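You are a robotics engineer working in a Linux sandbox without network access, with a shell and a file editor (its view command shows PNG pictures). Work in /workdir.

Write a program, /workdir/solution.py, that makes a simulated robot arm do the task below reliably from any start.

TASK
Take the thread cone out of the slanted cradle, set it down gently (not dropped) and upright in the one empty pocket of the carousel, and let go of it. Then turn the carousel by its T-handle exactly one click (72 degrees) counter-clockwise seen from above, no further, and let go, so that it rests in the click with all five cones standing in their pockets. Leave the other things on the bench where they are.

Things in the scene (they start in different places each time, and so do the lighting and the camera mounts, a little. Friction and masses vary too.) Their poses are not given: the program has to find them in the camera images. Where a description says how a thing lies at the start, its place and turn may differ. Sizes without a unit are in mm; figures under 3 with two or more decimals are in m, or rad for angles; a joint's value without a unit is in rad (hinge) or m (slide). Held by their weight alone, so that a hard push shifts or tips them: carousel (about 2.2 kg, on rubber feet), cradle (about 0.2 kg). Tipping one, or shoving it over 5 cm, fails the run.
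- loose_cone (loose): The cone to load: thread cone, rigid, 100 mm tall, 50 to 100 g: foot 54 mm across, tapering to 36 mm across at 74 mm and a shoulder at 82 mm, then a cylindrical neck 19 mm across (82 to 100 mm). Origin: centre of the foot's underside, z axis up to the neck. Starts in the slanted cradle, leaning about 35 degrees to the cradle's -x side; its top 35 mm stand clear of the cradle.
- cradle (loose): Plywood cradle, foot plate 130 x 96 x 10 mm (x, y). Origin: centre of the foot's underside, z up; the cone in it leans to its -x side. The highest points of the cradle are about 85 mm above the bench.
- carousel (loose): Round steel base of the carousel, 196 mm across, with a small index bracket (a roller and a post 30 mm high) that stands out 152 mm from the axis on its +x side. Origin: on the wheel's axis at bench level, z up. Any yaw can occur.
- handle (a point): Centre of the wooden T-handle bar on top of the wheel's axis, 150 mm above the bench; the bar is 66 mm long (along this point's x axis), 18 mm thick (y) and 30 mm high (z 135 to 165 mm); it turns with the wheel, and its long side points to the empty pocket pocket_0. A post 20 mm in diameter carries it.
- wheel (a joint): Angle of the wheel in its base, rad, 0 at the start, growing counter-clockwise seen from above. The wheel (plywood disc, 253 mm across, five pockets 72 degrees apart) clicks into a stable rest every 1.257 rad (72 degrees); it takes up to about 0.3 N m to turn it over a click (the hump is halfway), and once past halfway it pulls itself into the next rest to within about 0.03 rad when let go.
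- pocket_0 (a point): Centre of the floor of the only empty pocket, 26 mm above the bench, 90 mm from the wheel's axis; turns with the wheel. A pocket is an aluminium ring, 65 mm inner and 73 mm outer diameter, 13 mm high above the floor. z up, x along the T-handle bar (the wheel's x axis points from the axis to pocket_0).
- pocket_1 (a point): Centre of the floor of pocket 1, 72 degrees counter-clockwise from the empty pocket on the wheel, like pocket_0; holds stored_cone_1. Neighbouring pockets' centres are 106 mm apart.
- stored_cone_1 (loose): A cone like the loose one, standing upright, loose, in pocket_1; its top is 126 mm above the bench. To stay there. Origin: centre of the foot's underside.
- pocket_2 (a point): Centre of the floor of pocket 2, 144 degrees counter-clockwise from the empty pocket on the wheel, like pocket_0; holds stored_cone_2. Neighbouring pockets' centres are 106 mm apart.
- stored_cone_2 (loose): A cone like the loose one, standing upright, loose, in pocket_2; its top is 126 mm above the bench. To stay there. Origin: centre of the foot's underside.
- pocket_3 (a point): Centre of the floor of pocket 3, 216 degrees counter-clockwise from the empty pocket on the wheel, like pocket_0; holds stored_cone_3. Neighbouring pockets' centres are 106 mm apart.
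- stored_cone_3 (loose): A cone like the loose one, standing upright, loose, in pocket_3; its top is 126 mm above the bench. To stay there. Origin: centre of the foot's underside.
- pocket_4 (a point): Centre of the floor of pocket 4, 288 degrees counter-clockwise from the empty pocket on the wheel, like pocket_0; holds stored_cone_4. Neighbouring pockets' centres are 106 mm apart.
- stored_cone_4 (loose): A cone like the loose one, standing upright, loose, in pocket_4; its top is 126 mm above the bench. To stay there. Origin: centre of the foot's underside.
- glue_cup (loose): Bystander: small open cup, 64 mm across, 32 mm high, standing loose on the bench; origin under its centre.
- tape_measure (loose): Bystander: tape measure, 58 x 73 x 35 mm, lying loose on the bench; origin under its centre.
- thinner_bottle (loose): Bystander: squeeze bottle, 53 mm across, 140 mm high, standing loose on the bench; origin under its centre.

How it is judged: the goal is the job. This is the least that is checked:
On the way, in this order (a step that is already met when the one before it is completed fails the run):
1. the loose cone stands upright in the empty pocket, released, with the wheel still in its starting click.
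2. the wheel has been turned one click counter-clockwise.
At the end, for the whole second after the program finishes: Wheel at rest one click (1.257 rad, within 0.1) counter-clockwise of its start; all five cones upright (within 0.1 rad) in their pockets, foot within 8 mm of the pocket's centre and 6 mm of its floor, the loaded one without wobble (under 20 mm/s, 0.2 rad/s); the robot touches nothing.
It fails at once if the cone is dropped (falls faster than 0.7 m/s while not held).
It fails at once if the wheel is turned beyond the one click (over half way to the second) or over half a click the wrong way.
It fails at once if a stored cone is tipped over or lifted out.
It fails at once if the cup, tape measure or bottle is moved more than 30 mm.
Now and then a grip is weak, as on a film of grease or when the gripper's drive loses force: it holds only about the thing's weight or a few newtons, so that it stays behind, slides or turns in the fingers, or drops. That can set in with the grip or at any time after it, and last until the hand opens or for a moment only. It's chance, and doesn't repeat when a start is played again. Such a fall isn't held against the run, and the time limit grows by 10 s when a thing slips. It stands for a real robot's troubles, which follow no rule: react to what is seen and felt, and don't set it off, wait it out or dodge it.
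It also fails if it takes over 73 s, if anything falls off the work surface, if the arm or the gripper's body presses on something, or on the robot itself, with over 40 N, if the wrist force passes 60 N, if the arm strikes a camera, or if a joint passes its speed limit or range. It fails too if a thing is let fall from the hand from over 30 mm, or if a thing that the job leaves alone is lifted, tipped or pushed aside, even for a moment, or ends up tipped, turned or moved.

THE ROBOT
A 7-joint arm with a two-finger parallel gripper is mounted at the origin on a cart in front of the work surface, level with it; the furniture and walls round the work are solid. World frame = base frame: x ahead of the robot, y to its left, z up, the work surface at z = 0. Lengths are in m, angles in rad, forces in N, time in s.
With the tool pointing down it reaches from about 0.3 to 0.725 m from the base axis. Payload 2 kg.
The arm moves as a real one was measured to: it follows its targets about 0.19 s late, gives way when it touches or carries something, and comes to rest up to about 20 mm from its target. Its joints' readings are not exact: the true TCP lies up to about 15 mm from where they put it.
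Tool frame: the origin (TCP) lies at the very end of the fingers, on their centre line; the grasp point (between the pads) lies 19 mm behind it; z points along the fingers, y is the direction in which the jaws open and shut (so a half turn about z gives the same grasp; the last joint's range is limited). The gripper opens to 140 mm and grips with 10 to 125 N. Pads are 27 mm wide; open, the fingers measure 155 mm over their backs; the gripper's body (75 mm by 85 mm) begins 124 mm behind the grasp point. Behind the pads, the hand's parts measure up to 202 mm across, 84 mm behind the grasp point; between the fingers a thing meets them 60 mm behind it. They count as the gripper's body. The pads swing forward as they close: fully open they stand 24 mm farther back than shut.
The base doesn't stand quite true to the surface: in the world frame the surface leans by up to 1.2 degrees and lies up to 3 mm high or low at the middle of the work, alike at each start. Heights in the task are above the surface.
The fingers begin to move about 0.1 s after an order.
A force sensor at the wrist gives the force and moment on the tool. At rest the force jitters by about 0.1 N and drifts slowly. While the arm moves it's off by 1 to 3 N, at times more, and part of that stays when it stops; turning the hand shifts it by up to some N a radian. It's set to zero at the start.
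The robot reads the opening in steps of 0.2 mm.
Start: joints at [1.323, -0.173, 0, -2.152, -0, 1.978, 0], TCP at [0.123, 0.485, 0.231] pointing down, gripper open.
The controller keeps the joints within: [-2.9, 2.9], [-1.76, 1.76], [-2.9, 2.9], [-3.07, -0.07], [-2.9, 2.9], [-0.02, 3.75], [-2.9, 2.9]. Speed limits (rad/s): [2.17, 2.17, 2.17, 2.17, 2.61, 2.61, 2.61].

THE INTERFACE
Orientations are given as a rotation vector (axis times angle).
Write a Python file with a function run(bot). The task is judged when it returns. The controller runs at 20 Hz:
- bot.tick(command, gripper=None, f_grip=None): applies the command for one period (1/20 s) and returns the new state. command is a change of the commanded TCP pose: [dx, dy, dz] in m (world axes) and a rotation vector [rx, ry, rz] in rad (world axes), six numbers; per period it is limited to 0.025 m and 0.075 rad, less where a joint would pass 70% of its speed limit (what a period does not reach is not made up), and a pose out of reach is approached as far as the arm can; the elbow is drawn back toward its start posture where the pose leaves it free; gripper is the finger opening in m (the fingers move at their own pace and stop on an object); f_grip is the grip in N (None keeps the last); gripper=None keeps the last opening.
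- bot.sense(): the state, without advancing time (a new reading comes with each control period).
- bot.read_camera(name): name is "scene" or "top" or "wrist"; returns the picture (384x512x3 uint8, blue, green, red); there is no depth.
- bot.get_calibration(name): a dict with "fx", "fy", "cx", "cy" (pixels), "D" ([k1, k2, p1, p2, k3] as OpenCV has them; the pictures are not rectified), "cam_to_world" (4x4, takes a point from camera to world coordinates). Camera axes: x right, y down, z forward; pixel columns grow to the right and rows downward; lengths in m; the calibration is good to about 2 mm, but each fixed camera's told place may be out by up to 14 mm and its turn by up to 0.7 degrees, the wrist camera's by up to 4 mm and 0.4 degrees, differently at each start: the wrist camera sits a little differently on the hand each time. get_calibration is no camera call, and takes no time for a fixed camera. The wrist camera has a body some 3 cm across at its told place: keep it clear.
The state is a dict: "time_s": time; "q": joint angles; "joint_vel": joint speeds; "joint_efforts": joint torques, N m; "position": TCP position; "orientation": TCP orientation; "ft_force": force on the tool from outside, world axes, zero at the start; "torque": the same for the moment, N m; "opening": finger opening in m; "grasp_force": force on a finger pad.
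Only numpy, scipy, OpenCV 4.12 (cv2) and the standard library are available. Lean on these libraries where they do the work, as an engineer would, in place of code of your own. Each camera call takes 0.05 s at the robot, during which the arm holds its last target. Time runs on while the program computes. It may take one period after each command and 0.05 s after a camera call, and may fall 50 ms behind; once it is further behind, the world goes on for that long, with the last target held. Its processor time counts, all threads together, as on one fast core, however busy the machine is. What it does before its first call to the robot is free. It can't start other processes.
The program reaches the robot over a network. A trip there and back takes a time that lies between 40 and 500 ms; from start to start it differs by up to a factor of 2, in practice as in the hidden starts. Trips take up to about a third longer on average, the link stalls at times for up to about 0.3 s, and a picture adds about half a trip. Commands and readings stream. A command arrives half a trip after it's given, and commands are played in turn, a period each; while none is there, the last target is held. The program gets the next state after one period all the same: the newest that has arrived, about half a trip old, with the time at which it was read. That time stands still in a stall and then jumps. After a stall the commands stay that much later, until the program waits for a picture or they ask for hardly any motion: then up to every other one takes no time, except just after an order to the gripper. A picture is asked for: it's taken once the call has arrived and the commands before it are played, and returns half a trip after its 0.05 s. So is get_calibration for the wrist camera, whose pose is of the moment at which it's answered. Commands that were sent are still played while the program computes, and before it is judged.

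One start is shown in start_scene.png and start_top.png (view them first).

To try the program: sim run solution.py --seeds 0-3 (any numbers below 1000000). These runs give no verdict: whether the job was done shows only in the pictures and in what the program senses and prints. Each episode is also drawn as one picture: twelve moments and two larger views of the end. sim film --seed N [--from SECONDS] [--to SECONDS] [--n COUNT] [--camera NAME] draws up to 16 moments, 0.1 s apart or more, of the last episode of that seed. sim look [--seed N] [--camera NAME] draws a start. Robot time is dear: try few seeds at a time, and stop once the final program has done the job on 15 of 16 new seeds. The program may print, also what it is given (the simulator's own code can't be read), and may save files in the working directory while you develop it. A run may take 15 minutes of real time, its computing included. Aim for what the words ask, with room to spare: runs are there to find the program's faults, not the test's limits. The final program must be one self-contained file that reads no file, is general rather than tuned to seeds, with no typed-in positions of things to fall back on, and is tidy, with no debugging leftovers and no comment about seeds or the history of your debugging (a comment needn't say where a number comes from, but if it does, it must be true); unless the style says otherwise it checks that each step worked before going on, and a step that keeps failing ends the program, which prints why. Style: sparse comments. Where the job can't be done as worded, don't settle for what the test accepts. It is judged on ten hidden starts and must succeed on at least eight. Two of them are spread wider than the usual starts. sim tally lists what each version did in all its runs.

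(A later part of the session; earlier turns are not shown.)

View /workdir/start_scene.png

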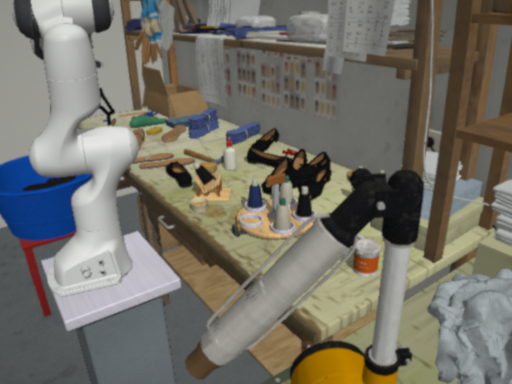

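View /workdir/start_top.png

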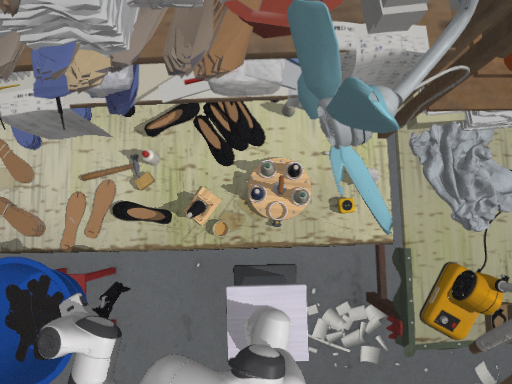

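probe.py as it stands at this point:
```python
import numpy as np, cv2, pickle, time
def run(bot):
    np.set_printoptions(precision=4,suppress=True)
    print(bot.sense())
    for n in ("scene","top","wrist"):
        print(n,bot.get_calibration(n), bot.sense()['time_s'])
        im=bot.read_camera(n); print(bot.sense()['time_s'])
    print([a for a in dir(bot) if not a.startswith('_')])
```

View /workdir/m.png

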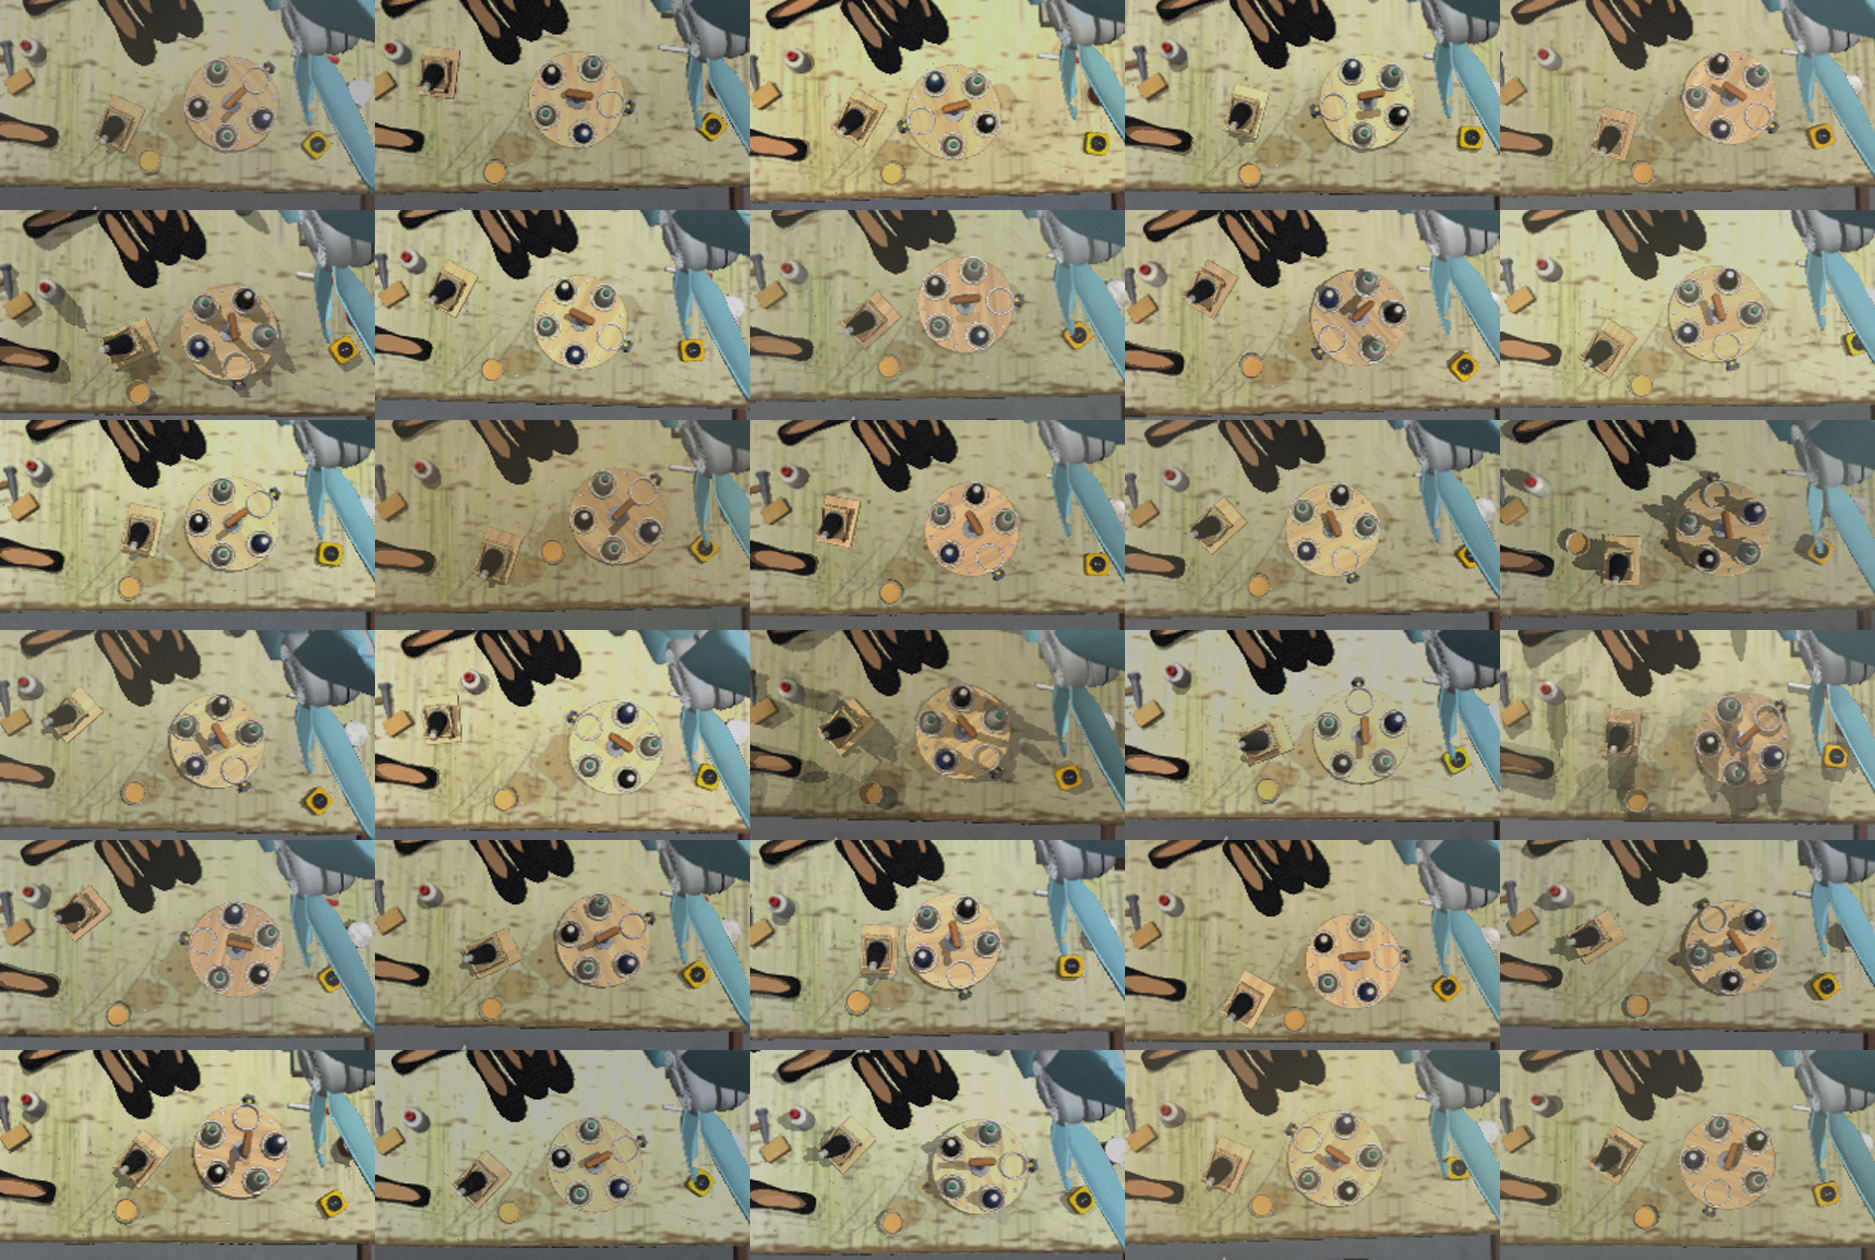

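```bash
cd /workdir; mkdir -p data; cat > probe.py <<'E'
import numpy as np, cv2, pickle, time
from scipy.spatial.transform import Rotation as Rot
def down(yaw): return Rot.from_euler('z',yaw)*Rot.from_euler('x',np.pi)
def run(bot):
    np.set_printoptions(precision=4,suppress=True)
    s=bot.sense(); C=[s['position'].copy(),Rot.from_rotvec(s['orientation'])]
    log=[];shots=[]
    def tick(d,**k):
        s=bot.tick(d,**k); C[0]=C[0]+d[:3]; C[1]=Rot.from_rotvec(d[3:])*C[1]
        log.append((C[0].copy(),C[1].as_rotvec(),s)); return s
    def move(p,R,T,wait=20,**k):
        n=int(T*20); dp=np.array(p)-C[0]; dr=(R*C[1].inv()).as_rotvec()
        u=np.linspace(0,1,n+1); w=np.diff(u**3*(10-15*u+6*u*u))
        for a in w: tick(np.r_[dp,dr]*a,**k)
        for i in range(wait): tick(np.zeros(6),**k)
    def shot(n='wrist'):
        im=bot.read_camera(n); s=bot.sense(); c=bot.get_calibration(n); s2=bot.sense()
        shots.append((n,im,c,s,s2))
        if n=='wrist':
            T=np.eye(4);T[:3,:3]=Rot.from_rotvec(s2['orientation']).as_matrix();T[:3,3]=s2['position']
            H=np.linalg.inv(T)@c['cam_to_world']; print(s['time_s'],s2['time_s'],H[:3,3],Rot.from_matrix(H[:3,:3]).as_rotvec(),'err',s2['position']-C[0],(Rot.from_rotvec(s2['orientation'])*C[1].inv()).as_rotvec(),s2['q'],s2['ft_force'],s2['opening'])
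    shot('top');shot('scene');shot()
    move([.47,.25,.25],down(0),2.2);shot()
    move([.52,-.04,.25],down(0),1.6);shot()
    move([.52,-.04,.22],down(-1.5),2.0,gripper=0.05);shot()
    move([.52,-.04,.22],down(1.5),3.8,gripper=0.019);shot()
    move([.42,.28,.2],Rot.from_euler('z',-.4)*Rot.from_euler('y',-.61)*down(0),3,gripper=0.0);shot()
    for i in range(10):
        move(C[0]+[.001,0,0],C[1],.1,wait=4,gripper=.06)
    shot()
    pickle.dump((log,shots),open('data/p_%d.pkl'%(int(shots[0][2]['cam_to_world'][0,3]*1e5)),'wb'))
E
sim run probe.py --seeds 0-1; ls data
```

```text
seed 0: ran (24.36 s)
  peaks (forces smoothed over 0.04 s; joint_speed as a share of its limit): {'wrist_N': 1.36, 'joint_speed': 0.71}
  printed:
    0.475 0.5583 [-0.0684  0.0158 -0.2251] [-0.1615  0.1603 -1.5647] err [0. 0. 0.] [ 0. -0. -0.] [ 1.323  -0.1707 -0.     -2.1583 -0.      1.978   0.    ] [-0.2183 -0.047   0.0368] 0.14
    3.9583 4.0333 [-0.0684  0.0158 -0.2251] [-0.1615  0.1603 -1.5646] err [-0.001  -0.0029 -0.0038] [-0.0117 -0.0175  0.0136] [ 0.6998 -0.1024 -0.1961 -2.0347 -0.0414  1.9438  0.5059] [ 0.4174 -0.5218  0.0471] 0.14
    6.825 6.9083 [-0.0684  0.0158 -0.2251] [-0.1615  0.1603 -1.5646] err [-0.0068  0.0019 -0.0033] [-0.0105 -0.0002 -0.0109] [ 0.2011 -0.1432 -0.255  -2.0736 -0.0497  1.9353 -0.0228] [ 0.4339 -0.3551  0.0097] 0.14
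    10.1 10.1917 [-0.0684  0.0158 -0.2251] [-0.1615  0.1603 -1.5647] err [-0.0067 -0.0007  0.0011] [-0.0229  0.025   0.0166] [-0.0004 -0.099  -0.0616 -2.0909 -0.0333  1.9685  1.435 ] [ 0.0805 -1.4068  0.2665] 0.049920000000000006
    15.1667 15.25 [-0.0684  0.0158 -0.2251] [-0.1615  0.1603 -1.5647] err [-0.0049 -0.0001 -0.0005] [-0.0078  0.0178 -0.01  ] [ 0.0073 -0.099  -0.077  -2.0959 -0.018   1.9799 -1.5519] [-0.1498  0.1592  0.1439] 0.01904
    19.4917 19.5917 [-0.0684  0.0158 -0.2251] [-0.1615  0.1603 -1.5646] err [-0.0014 -0.0014 -0.0041] [-0.0091 -0.0037  0.0074] [-0.1564 -0.5712  1.0214 -2.5546 -0.1565  2.444   1.3392] [ 0.5485 -0.774   0.3584] 0.0
    22.925 23.0167 [-0.0684  0.0158 -0.2251] [-0.1615  0.1603 -1.5646] err [-0.0044 -0.0009 -0.0048] [-0.0039  0.0055  0.0083] [ 0.192  -0.3561  0.6634 -2.5176 -0.521   2.3697  1.5892] [ 0.3298 -0.6924  0.6938] 0.060000000000000005
seed 1: ran (24.29 s, 0.05 s of it while the program computed)
  peaks (forces smoothed over 0.04 s; joint_speed as a share of its limit): {'wrist_N': 1.37, 'joint_speed': 0.71}
  printed:
    0.475 0.5583 [-0.0684  0.0158 -0.2251] [-0.1615  0.1603 -1.5647] err [0. 0. 0.] [ 0.  0. -0.] [ 1.323  -0.1706 -0.     -2.1583  0.      1.978   0.    ] [-0.0167  0.1459  0.1805] 0.14
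    3.9583 4.0333 [-0.0684  0.0158 -0.2251] [-0.1615  0.1603 -1.5646] err [-0.001  -0.0029 -0.0038] [-0.0117 -0.0175  0.0136] [ 0.6995 -0.1023 -0.1959 -2.0347 -0.0413  1.9438  0.5059] [-0.6365  0.0204 -0.1204] 0.14
    6.85 6.9333 [-0.0684  0.0158 -0.2251] [-0.1615  0.1603 -1.5646] err [-0.0068  0.0019 -0.0033] [-0.0105 -0.0002 -0.0109] [ 0.2008 -0.1432 -0.2547 -2.0736 -0.0497  1.9353 -0.0228] [-0.8124  0.3136 -0.1477] 0.14
    10.1167 10.2083 [-0.0684  0.0158 -0.2251] [-0.1615  0.1603 -1.5646] err [-0.0067 -0.0007  0.0011] [-0.0229  0.0251  0.0166] [-0.0004 -0.099  -0.0616 -2.0909 -0.0333  1.9685  1.435 ] [-0.7709  0.8879  0.2561] 0.049920000000000006
    15.2083 15.2917 [-0.0684  0.0158 -0.2251] [-0.1615  0.1603 -1.5647] err [-0.0049 -0.0001 -0.0005] [-0.0078  0.0178 -0.01  ] [ 0.0071 -0.099  -0.0768 -2.096  -0.018   1.9799 -1.5519] [0.1828 0.0667 0.0385] 0.01904
    19.525 19.625 [-0.0683  0.0158 -0.2251] [-0.162   0.1606 -1.5647] err [-0.0015 -0.0013 -0.0042] [-0.0086 -0.0031  0.0075] [-0.155  -0.5695  1.02   -2.5545 -0.158   2.4439  1.3404] [-1.0286  0.0469 -0.2058] 0.0
    22.8083 22.9 [-0.0684  0.0158 -0.2251] [-0.1616  0.1603 -1.5647] err [-0.0044 -0.0009 -0.0049] [-0.0038  0.0058  0.0083] [ 0.1925 -0.3557  0.6628 -2.5175 -0.5212  2.3697  1.5894] [-0.7213  0.3636 -0.0819] 0.060000000000000005
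seed 0 drawn, picture: /workdir/pics/film_3_0.png
seed 1 drawn, picture: /workdir/pics/film_3_1.png
2 run
p_37543.pkl
p_38538.pkl
```

```bash
cd /workdir; python3 -c "
import cv2,numpy as np,pickle
for f,o in (('data/p_38538.pkl','m.png'),('data/p_37543.pkl','m2.png')):
  log,sh=pickle.load(open(f,'rb'))
  ims=[cv2.resize(s[1],None,fx=1.3,fy=1.3,interpolation=cv2.INTER_CUBIC) for s in sh[3:]]
  cv2.imwrite(o,np.vstack([np.hstack(ims[:3]),np.hstack(ims[3:6])]))
  for s in sh[:3]: print(s[2])
np.set_printoptions(precision=4,suppress=True,linewidth=200)
for l in log[0:130:3]+log[-62::2]: print(round(l[2]['time_s'],3),l[0],(l[2]['position']-l[0])*1000,l[2]['ft_force'],l[2]['opening'])
"; python3 -c "import matplotlib"
```

View /workdir/m.png

View /workdir/pics/film_3_0.png

```text
{'fx': 357.7200645829793, 'fy': 357.7200645829793, 'cx': 257.2259751626238, 'cy': 192.586226716341, 'D': array([-0.07188333,  0.        ,  0.        ,  0.        ,  0.        ]), 'cam_to_world': array([[-0.00294219, -0.99397221,  0.10959287,  0.38538062],
       [-0.99993696,  0.00411183,  0.01044805,  0.01842735],
       [-0.0108357 , -0.10955522, -0.99392165,  1.4231935 ],
       [ 0.        ,  0.        ,  0.        ,  1.        ]])}
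{'fx': 427.6766448510442, 'fy': 427.6766448510442, 'cx': 255.5010453145979, 'cy': 183.23896732984514, 'D': array([-0.10128768,  0.        ,  0.        ,  0.        ,  0.        ]), 'cam_to_world': array([[ 0.81640102, -0.23473851,  0.52762411, -0.2222652 ],
       [-0.57672439, -0.28452698,  0.76578938, -1.05412452],
       [-0.02963697, -0.92948493, -0.36766754,  0.62563431],
       [ 0.        ,  0.        ,  0.        ,  1.        ]])}
{'fx': 306.9434525821762, 'fy': 306.9434525821762, 'cx': 254.12428210171282, 'cy': 188.33968951913, 'D': array([-0.06740308,  0.        ,  0.        ,  0.        ,  0.        ]), 'cam_to_world': array([[-9.69397261e-01,  2.40682337e-01,  4.83834953e-02,
         1.20939901e-01],
       [ 2.45496091e-01,  9.51010918e-01,  1.87909296e-01,
         4.13550771e-01],
       [-7.86783731e-04,  1.94036716e-01, -9.80993952e-01,
         4.52444848e-01],
       [ 0.00000000e+00,  0.00000000e+00,  0.00000000e+00,
         1.00000000e+00]])}
{'fx': 357.7200645829793, 'fy': 357.7200645829793, 'cx': 257.2259751626238, 'cy': 192.586226716341, 'D': array([-0.07188333,  0.        ,  0.        ,  0.        ,  0.        ]), 'cam_to_world': array([[-0.018888  , -0.99613253,  0.08580923,  0.37543484],
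       [-0.9997468 ,  0.01986674,  0.01056638,  0.01088689],
       [-0.01223027, -0.08558792, -0.99625555,  1.41210977],
       [ 0.        ,  0.        ,  0.        ,  1.        ]])}
{'fx': 427.6766448510442, 'fy': 427.6766448510442, 'cx': 255.5010453145979, 'cy': 183.23896732984514, 'D': array([-0.10128768,  0.        ,  0.        ,  0.        ,  0.        ]), 'cam_to_world': array([[ 0.82036037, -0.20826248,  0.53257451, -0.2025591 ],
       [-0.57184197, -0.30263088,  0.76250332, -1.03334687],
       [ 0.00237267, -0.93007596, -0.36735961,  0.62119743],
       [ 0.        ,  0.        ,  0.        ,  1.        ]])}
{'fx': 306.9434525821762, 'fy': 306.9434525821762, 'cx': 254.12428210171282, 'cy': 188.33968951913, 'D': array([-0.06740308,  0.        ,  0.        ,  0.        ,  0.        ]), 'cam_to_world': array([[-9.69397249e-01,  2.40682370e-01,  4.83835696e-02,
         1.20935365e-01],
       [ 2.45496138e-01,  9.51010858e-01,  1.87909536e-01,
         4.13552404e-01],
       [-7.86787759e-04,  1.94036966e-01, -9.80993902e-01,
         4.52443567e-01],
       [ 0.00000000e+00,  0.00000000e+00,  0.00000000e+00,
         1.00000000e+00]])}
0.608 [0.1219 0.4816 0.2267] [-0.0388  0.0264 -0.0035] [ 0.0018  0.0615 -0.2925] 0.14
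0.758 [0.1241 0.4801 0.2268] [-2.2689  1.5106 -0.1527] [-0.1786  0.1341 -0.0673] 0.14
0.908 [0.1327 0.4744 0.2274] [-10.8762   7.241   -0.7278] [-0.0315  0.1195 -0.2256] 0.14
1.058 [0.15   0.4628 0.2286] [-26.3448  18.1443  -2.0353] [-1.0412 -0.1092  0.3403] 0.14
1.208 [0.1765 0.4452 0.2304] [-43.6576  32.2157  -4.8758] [-0.7354  0.7416 -0.8216] 0.14
1.358 [0.2112 0.4221 0.2327] [-59.2417  46.2087  -8.02  ] [-0.2688  0.6781  0.2032] 0.14
1.467 [0.252  0.395  0.2354] [-79.5936  62.4204 -10.0003] [-0.3223  1.6408 -1.1858] 0.14
1.658 [0.2959 0.3658 0.2383] [-76.4575  62.981   -9.4043] [-1.1567  2.0866 -0.9008] 0.14
1.808 [0.3399 0.3366 0.2413] [-77.885   63.4091  -8.7926] [-0.8971  1.5141  1.185 ] 0.14
1.958 [0.3806 0.3095 0.244 ] [-75.3146  58.5598  -9.3487] [ 0.0343  0.1669 -0.2632] 0.14
2.108 [0.4153 0.2864 0.2463] [-70.5277  48.314  -10.034 ] [-0.9065  0.3297 -0.6733] 0.14
2.258 [0.4418 0.2688 0.2481] [-60.5807  37.4128  -7.2119] [1.3951 0.4839 0.1227] 0.14
2.408 [0.4591 0.2572 0.2493] [-45.6809  25.4084  -4.9635] [ 0.2175 -1.3616  0.8649] 0.14
2.558 [0.4677 0.2515 0.2498] [-28.7607  13.45    -4.3391] [ 0.0767  0.3585 -0.9053] 0.14
2.708 [0.47 0.25 0.25] [-13.7202   3.7947  -4.4195] [ 0.0951 -1.2787  0.3585] 0.14
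2.858 [0.47 0.25 0.25] [-4.3498 -1.719  -4.6136] [ 0.0519  0.1042 -0.5003] 0.14
3.017 [0.47 0.25 0.25] [-0.9932 -3.2622 -4.5869] [-0.4543  0.0323 -0.1681] 0.14
3.158 [0.47 0.25 0.25] [-0.8699 -2.7351 -4.2374] [-0.5329  0.0409 -0.1082] 0.14
3.308 [0.47 0.25 0.25] [-1.0438 -2.4601 -3.8948] [-0.6958  0.3354 -0.2052] 0.14
3.458 [0.47 0.25 0.25] [-1.0136 -2.6405 -3.761 ] [-0.7012 -0.0475  0.1186] 0.14
3.608 [0.47 0.25 0.25] [-0.9524 -2.805  -3.7053] [-0.6676  0.2277 -0.0469] 0.14
3.758 [0.47 0.25 0.25] [-0.9486 -2.8365 -3.7159] [-0.6443  0.0327 -0.1839] 0.14
4.2 [0.4704 0.2479 0.25  ] [-1.2804 -0.8803 -3.7965] [-0.6603  0.1478 -0.1043] 0.14
4.35 [0.4724 0.2359 0.25  ] [-3.3109 11.0782 -3.7778] [-0.8125  0.443   0.1622] 0.14
4.492 [0.477  0.2096 0.25  ] [-6.8758 34.7786 -3.8154] [-1.0327  1.1938  0.2435] 0.14
4.642 [0.4838 0.1702 0.25  ] [-9.5114 63.6367 -4.0892] [-0.2547  0.9444  0.1605] 0.14
4.808 [0.4921 0.1219 0.25  ] [-8.0389 84.4995 -4.5802] [-0.7909  1.5701  0.3326] 0.14
4.95 [0.5008 0.0714 0.25  ] [-7.178  96.6729 -4.8283] [-1.5248  0.0456 -0.3745] 0.14
5.092 [0.5087 0.0254 0.25  ] [-6.4051 94.9072 -4.1783] [-0.946   0.5798  0.3524] 0.14
5.233 [ 0.5148 -0.01    0.25  ] [-5.8836 81.9264 -3.2367] [ 0.0823  0.9384 -0.6148] 0.14
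5.392 [ 0.5185 -0.0314  0.25  ] [-5.2943 56.4397 -3.3184] [-1.2913 -0.9952 -1.4813] 0.14
5.55 [ 0.5199 -0.0394  0.25  ] [-6.2563 29.2616 -3.8907] [ 0.3286 -1.33    0.4935] 0.14
5.7 [ 0.52 -0.04  0.25] [-6.9489 10.9855 -3.8082] [-0.9053 -0.9447 -0.6019] 0.14
5.858 [ 0.52 -0.04  0.25] [-6.9502  4.0596 -3.3306] [-0.5431 -0.5207 -0.0885] 0.14
6.0 [ 0.52 -0.04  0.25] [-6.7667  4.2173 -3.1859] [-1.136  -0.2585  0.1874] 0.14
6.15 [ 0.52 -0.04  0.25] [-6.6357  5.1302 -3.3109] [-0.6126  0.2885 -0.0748] 0.14
6.308 [ 0.52 -0.04  0.25] [-6.6399  4.6571 -3.4428] [-0.6065  0.1142 -0.025 ] 0.14
6.458 [ 0.52 -0.04  0.25] [-6.6991  3.6947 -3.4225] [-0.8963  0.1645 -0.0887] 0.14
6.6 [ 0.52 -0.04  0.25] [-6.7379  2.9924 -3.3518] [-0.5558  0.2716 -0.1446] 0.14
7.033 [ 0.52 -0.04  0.25] [-6.8317  1.7583 -3.3264] [-0.4153  0.2159 -0.0317] 0.14
7.183 [ 0.52   -0.04    0.2495] [-6.8136  1.6682 -2.8507] [-0.6431  0.0834 -0.4016] 0.12592
7.333 [ 0.52   -0.04    0.2483] [-6.8448  1.2613 -1.5976] [-0.6554  0.2375 -0.1649] 0.08848
7.475 [ 0.52   -0.04    0.2461] [-6.9876  0.2928  0.3027] [-0.5893  0.1603  0.4964] 0.05312000000000001
7.625 [ 0.52   -0.04    0.2429] [-7.2067 -0.5183  2.6002] [-1.1507  0.1481 -0.0923] 0.049920000000000006
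19.242 [0.42 0.28 0.2 ] [-0.7104 -1.8228 -3.6247] [-0.7107  0.3592 -0.2838] 0.0
19.667 [0.4205 0.28   0.2   ] [-2.1025 -1.1205 -4.5301] [-1.2457  0.1151 -0.1775] 0.0
19.758 [0.421 0.28  0.2  ] [-2.7437 -0.8559 -5.0607] [-0.7813  0.1406 -0.2373] 0.0
19.867 [0.421 0.28  0.2  ] [-2.4486 -0.9653 -5.0785] [-0.8467  0.1823 -0.4387] 0.012
19.967 [0.4215 0.28   0.2   ] [-2.2692 -1.3958 -4.4602] [-0.7883  0.4543 -0.2248] 0.03696
20.067 [0.422 0.28  0.2  ] [-2.4656 -1.6414 -4.0042] [-1.2675  0.1381 -0.1013] 0.0592
20.167 [0.422 0.28  0.2  ] [-2.3366 -1.6585 -3.739 ] [-1.0624  0.342  -0.4093] 0.060000000000000005
20.267 [0.4225 0.28   0.2   ] [-2.524  -1.6468 -3.6443] [-0.832   0.4945 -0.4153] 0.060000000000000005
20.358 [0.423 0.28  0.2  ] [-2.8358 -1.6641 -3.7161] [-1.1668  0.3327 -0.3916] 0.060000000000000005
20.458 [0.423 0.28  0.2  ] [-2.6905 -1.6661 -3.8137] [-0.8437  0.3094 -0.5028] 0.060000000000000005
20.567 [0.4235 0.28   0.2   ] [-2.8176 -1.6342 -3.8351] [-0.9527  0.1175 -0.3517] 0.060000000000000005
20.667 [0.424 0.28  0.2  ] [-3.1254 -1.6187 -3.9225] [-0.8825  0.2386 -0.4912] 0.060000000000000005
20.758 [0.424 0.28  0.2  ] [-3.0174 -1.5812 -3.9737] [-1.0388  0.1702 -0.2073] 0.060000000000000005
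20.858 [0.4245 0.28   0.2   ] [-3.2145 -1.5083 -3.9874] [-0.9545 -0.0568 -0.4237] 0.060000000000000005
20.958 [0.425 0.28  0.2  ] [-3.5032 -1.4963 -4.0529] [-0.958   0.2338 -0.451 ] 0.060000000000000005
21.075 [0.425 0.28  0.2  ] [-3.3466 -1.4784 -4.0793] [-1.141   0.1231 -0.2456] 0.060000000000000005
21.167 [0.4255 0.28   0.2   ] [-3.5433 -1.4564 -4.0379] [-0.976   0.2838 -0.289 ] 0.060000000000000005
21.267 [0.426 0.28  0.2  ] [-3.8392 -1.4457 -4.0825] [-0.6424  0.107  -0.408 ] 0.060000000000000005
21.367 [0.426 0.28  0.2  ] [-3.714  -1.4256 -4.1374] [-0.7532  0.1913 -0.3294] 0.060000000000000005
21.45 [0.4265 0.28   0.2   ] [-3.9287 -1.3986 -4.1048] [-0.9429  0.1689 -0.1565] 0.060000000000000005
21.575 [0.427 0.28  0.2  ] [-4.1592 -1.3849 -4.1814] [-1.0756  0.1941 -0.2666] 0.060000000000000005
21.667 [0.427 0.28  0.2  ] [-4.032  -1.3562 -4.2255] [-1.0646  0.194  -0.1086] 0.060000000000000005
21.767 [0.4275 0.28   0.2   ] [-4.1922 -1.3239 -4.1974] [-0.9921  0.246  -0.1049] 0.060000000000000005
21.875 [0.428 0.28  0.2  ] [-4.4727 -1.311  -4.2763] [-0.8699  0.1348 -0.1833] 0.060000000000000005
21.958 [0.428 0.28  0.2  ] [-4.3695 -1.2881 -4.3315] [-0.9814  0.2726 -0.2427] 0.060000000000000005
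22.067 [0.4285 0.28   0.2   ] [-4.5041 -1.2546 -4.2975] [-0.6321  0.3024 -0.1562] 0.060000000000000005
22.167 [0.429 0.28  0.2  ] [-4.779  -1.2455 -4.3603] [-0.7317  0.327  -0.1856] 0.060000000000000005
22.275 [0.429 0.28  0.2  ] [-4.616  -1.2089 -4.4213] [-0.7167  0.1293 -0.1188] 0.060000000000000005
22.367 [0.4295 0.28   0.2   ] [-4.7892 -1.1878 -4.3949] [-0.9883  0.3401 -0.2011] 0.060000000000000005
22.467 [0.43 0.28 0.2 ] [-5.0638 -1.1763 -4.4603] [-1.0079  0.2666 -0.0533] 0.060000000000000005
22.567 [0.43 0.28 0.2 ] [-4.9175 -1.1437 -4.5234] [-0.9842  0.3544 -0.2731] 0.060000000000000005
Traceback (most recent call last):
  File "<string>", line 1, in <module>
    import matplotlib
ModuleNotFoundError: No module named 'matplotlib'
```

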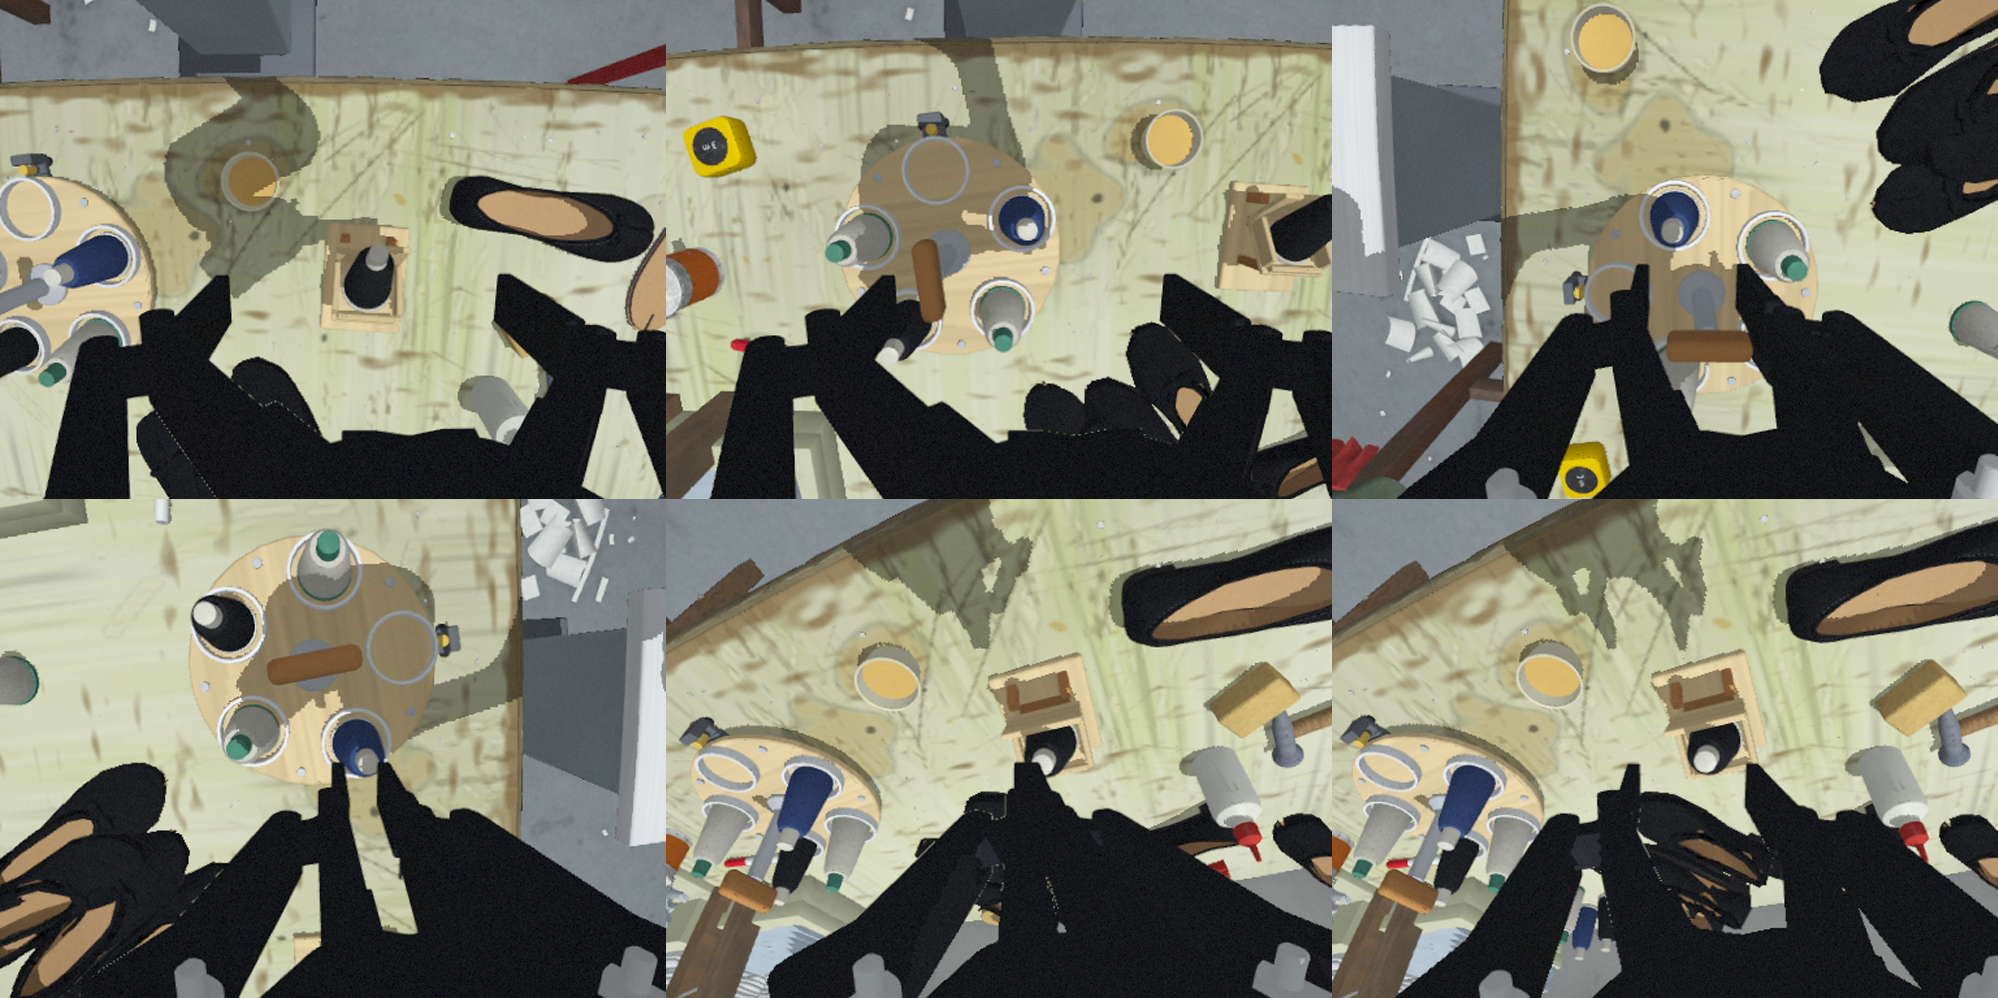

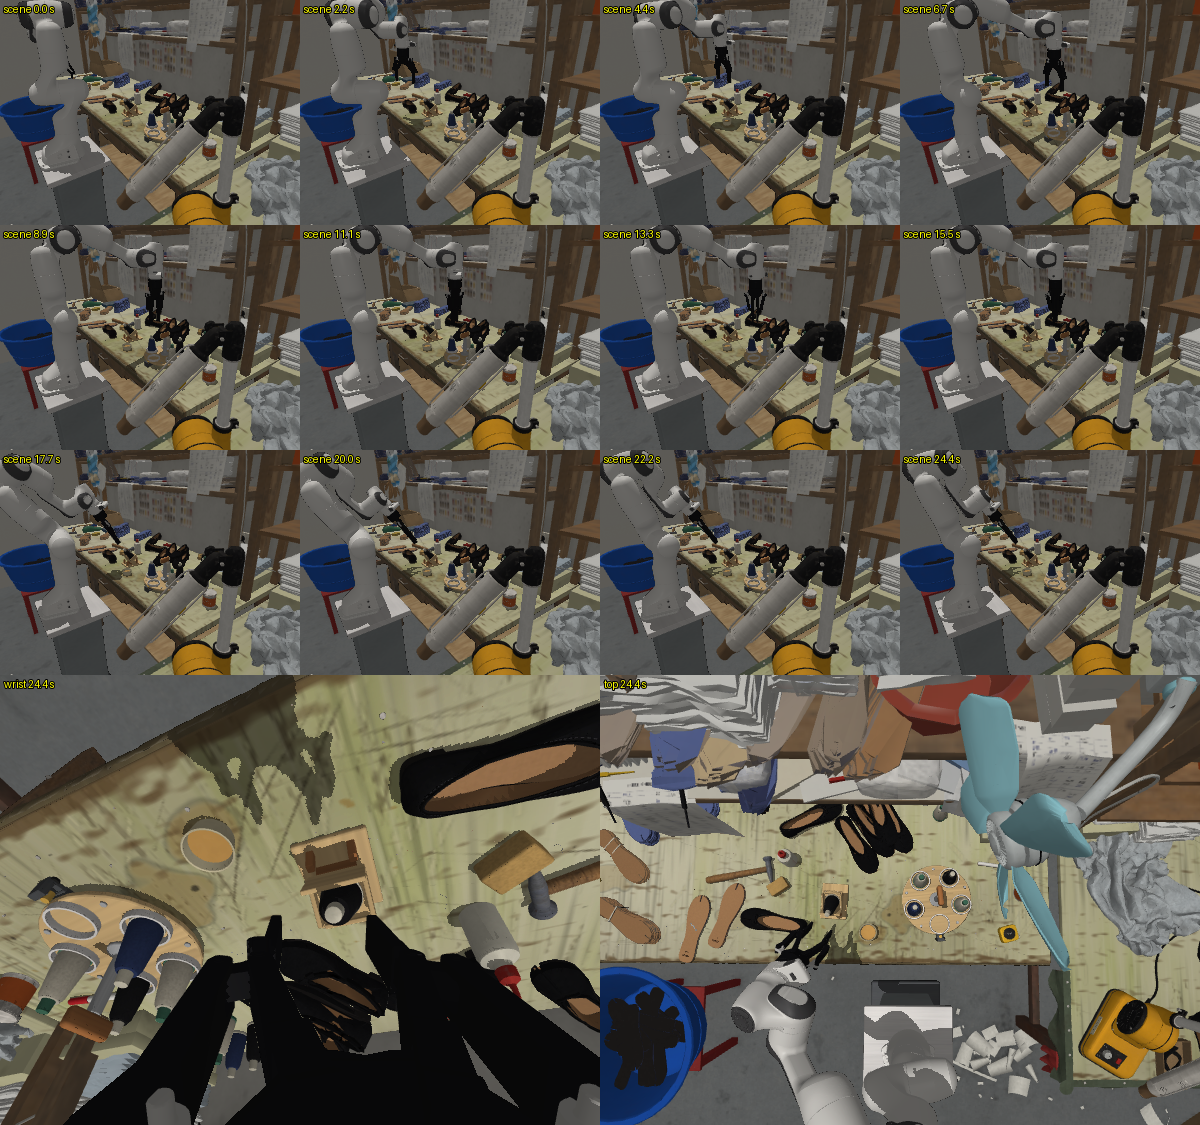

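```bash
cd /workdir; python3 -c "
import cv2,numpy as np,pickle
log,sh=pickle.load(open('data/p_38538.pkl','rb'))
log,s2=pickle.load(open('data/p_37543.pkl','rb'))
def z(im,x,y,w=128,k=5): return cv2.resize(im[y:y+w,x:x+w],None,fx=k,fy=k,interpolation=cv2.INTER_CUBIC)
a=[z(sh[3][1],220,150),z(sh[7][1],220,110),z(s2[3][1],220,150)]
b=[z(sh[4][1],130,80),z(sh[6][1],130,15),z(sh[8][1],215,150)]
cv2.imwrite('m.png',np.vstack([np.hstack(a),np.hstack(b)]))
def ch(im):
  f=im.astype(np.float32)+4; c=np.log(f[...,2]+f[...,1])-np.log(2*f[...,0]); return cv2.cvtColor(np.clip(c*300+60,0,255).astype(np.uint8),8)
cv2.imwrite('m2.png',np.vstack([np.hstack([z(ch(sh[4][1]),110,60,256,3),z(ch(s2[6][1]),110,0,256,3)]),np.hstack([z(ch(sh[0][1]),170,130,128,6),z(sh[0][1],170,130,128,6)])]))
"
```

View /workdir/m.png

View /workdir/m2.png

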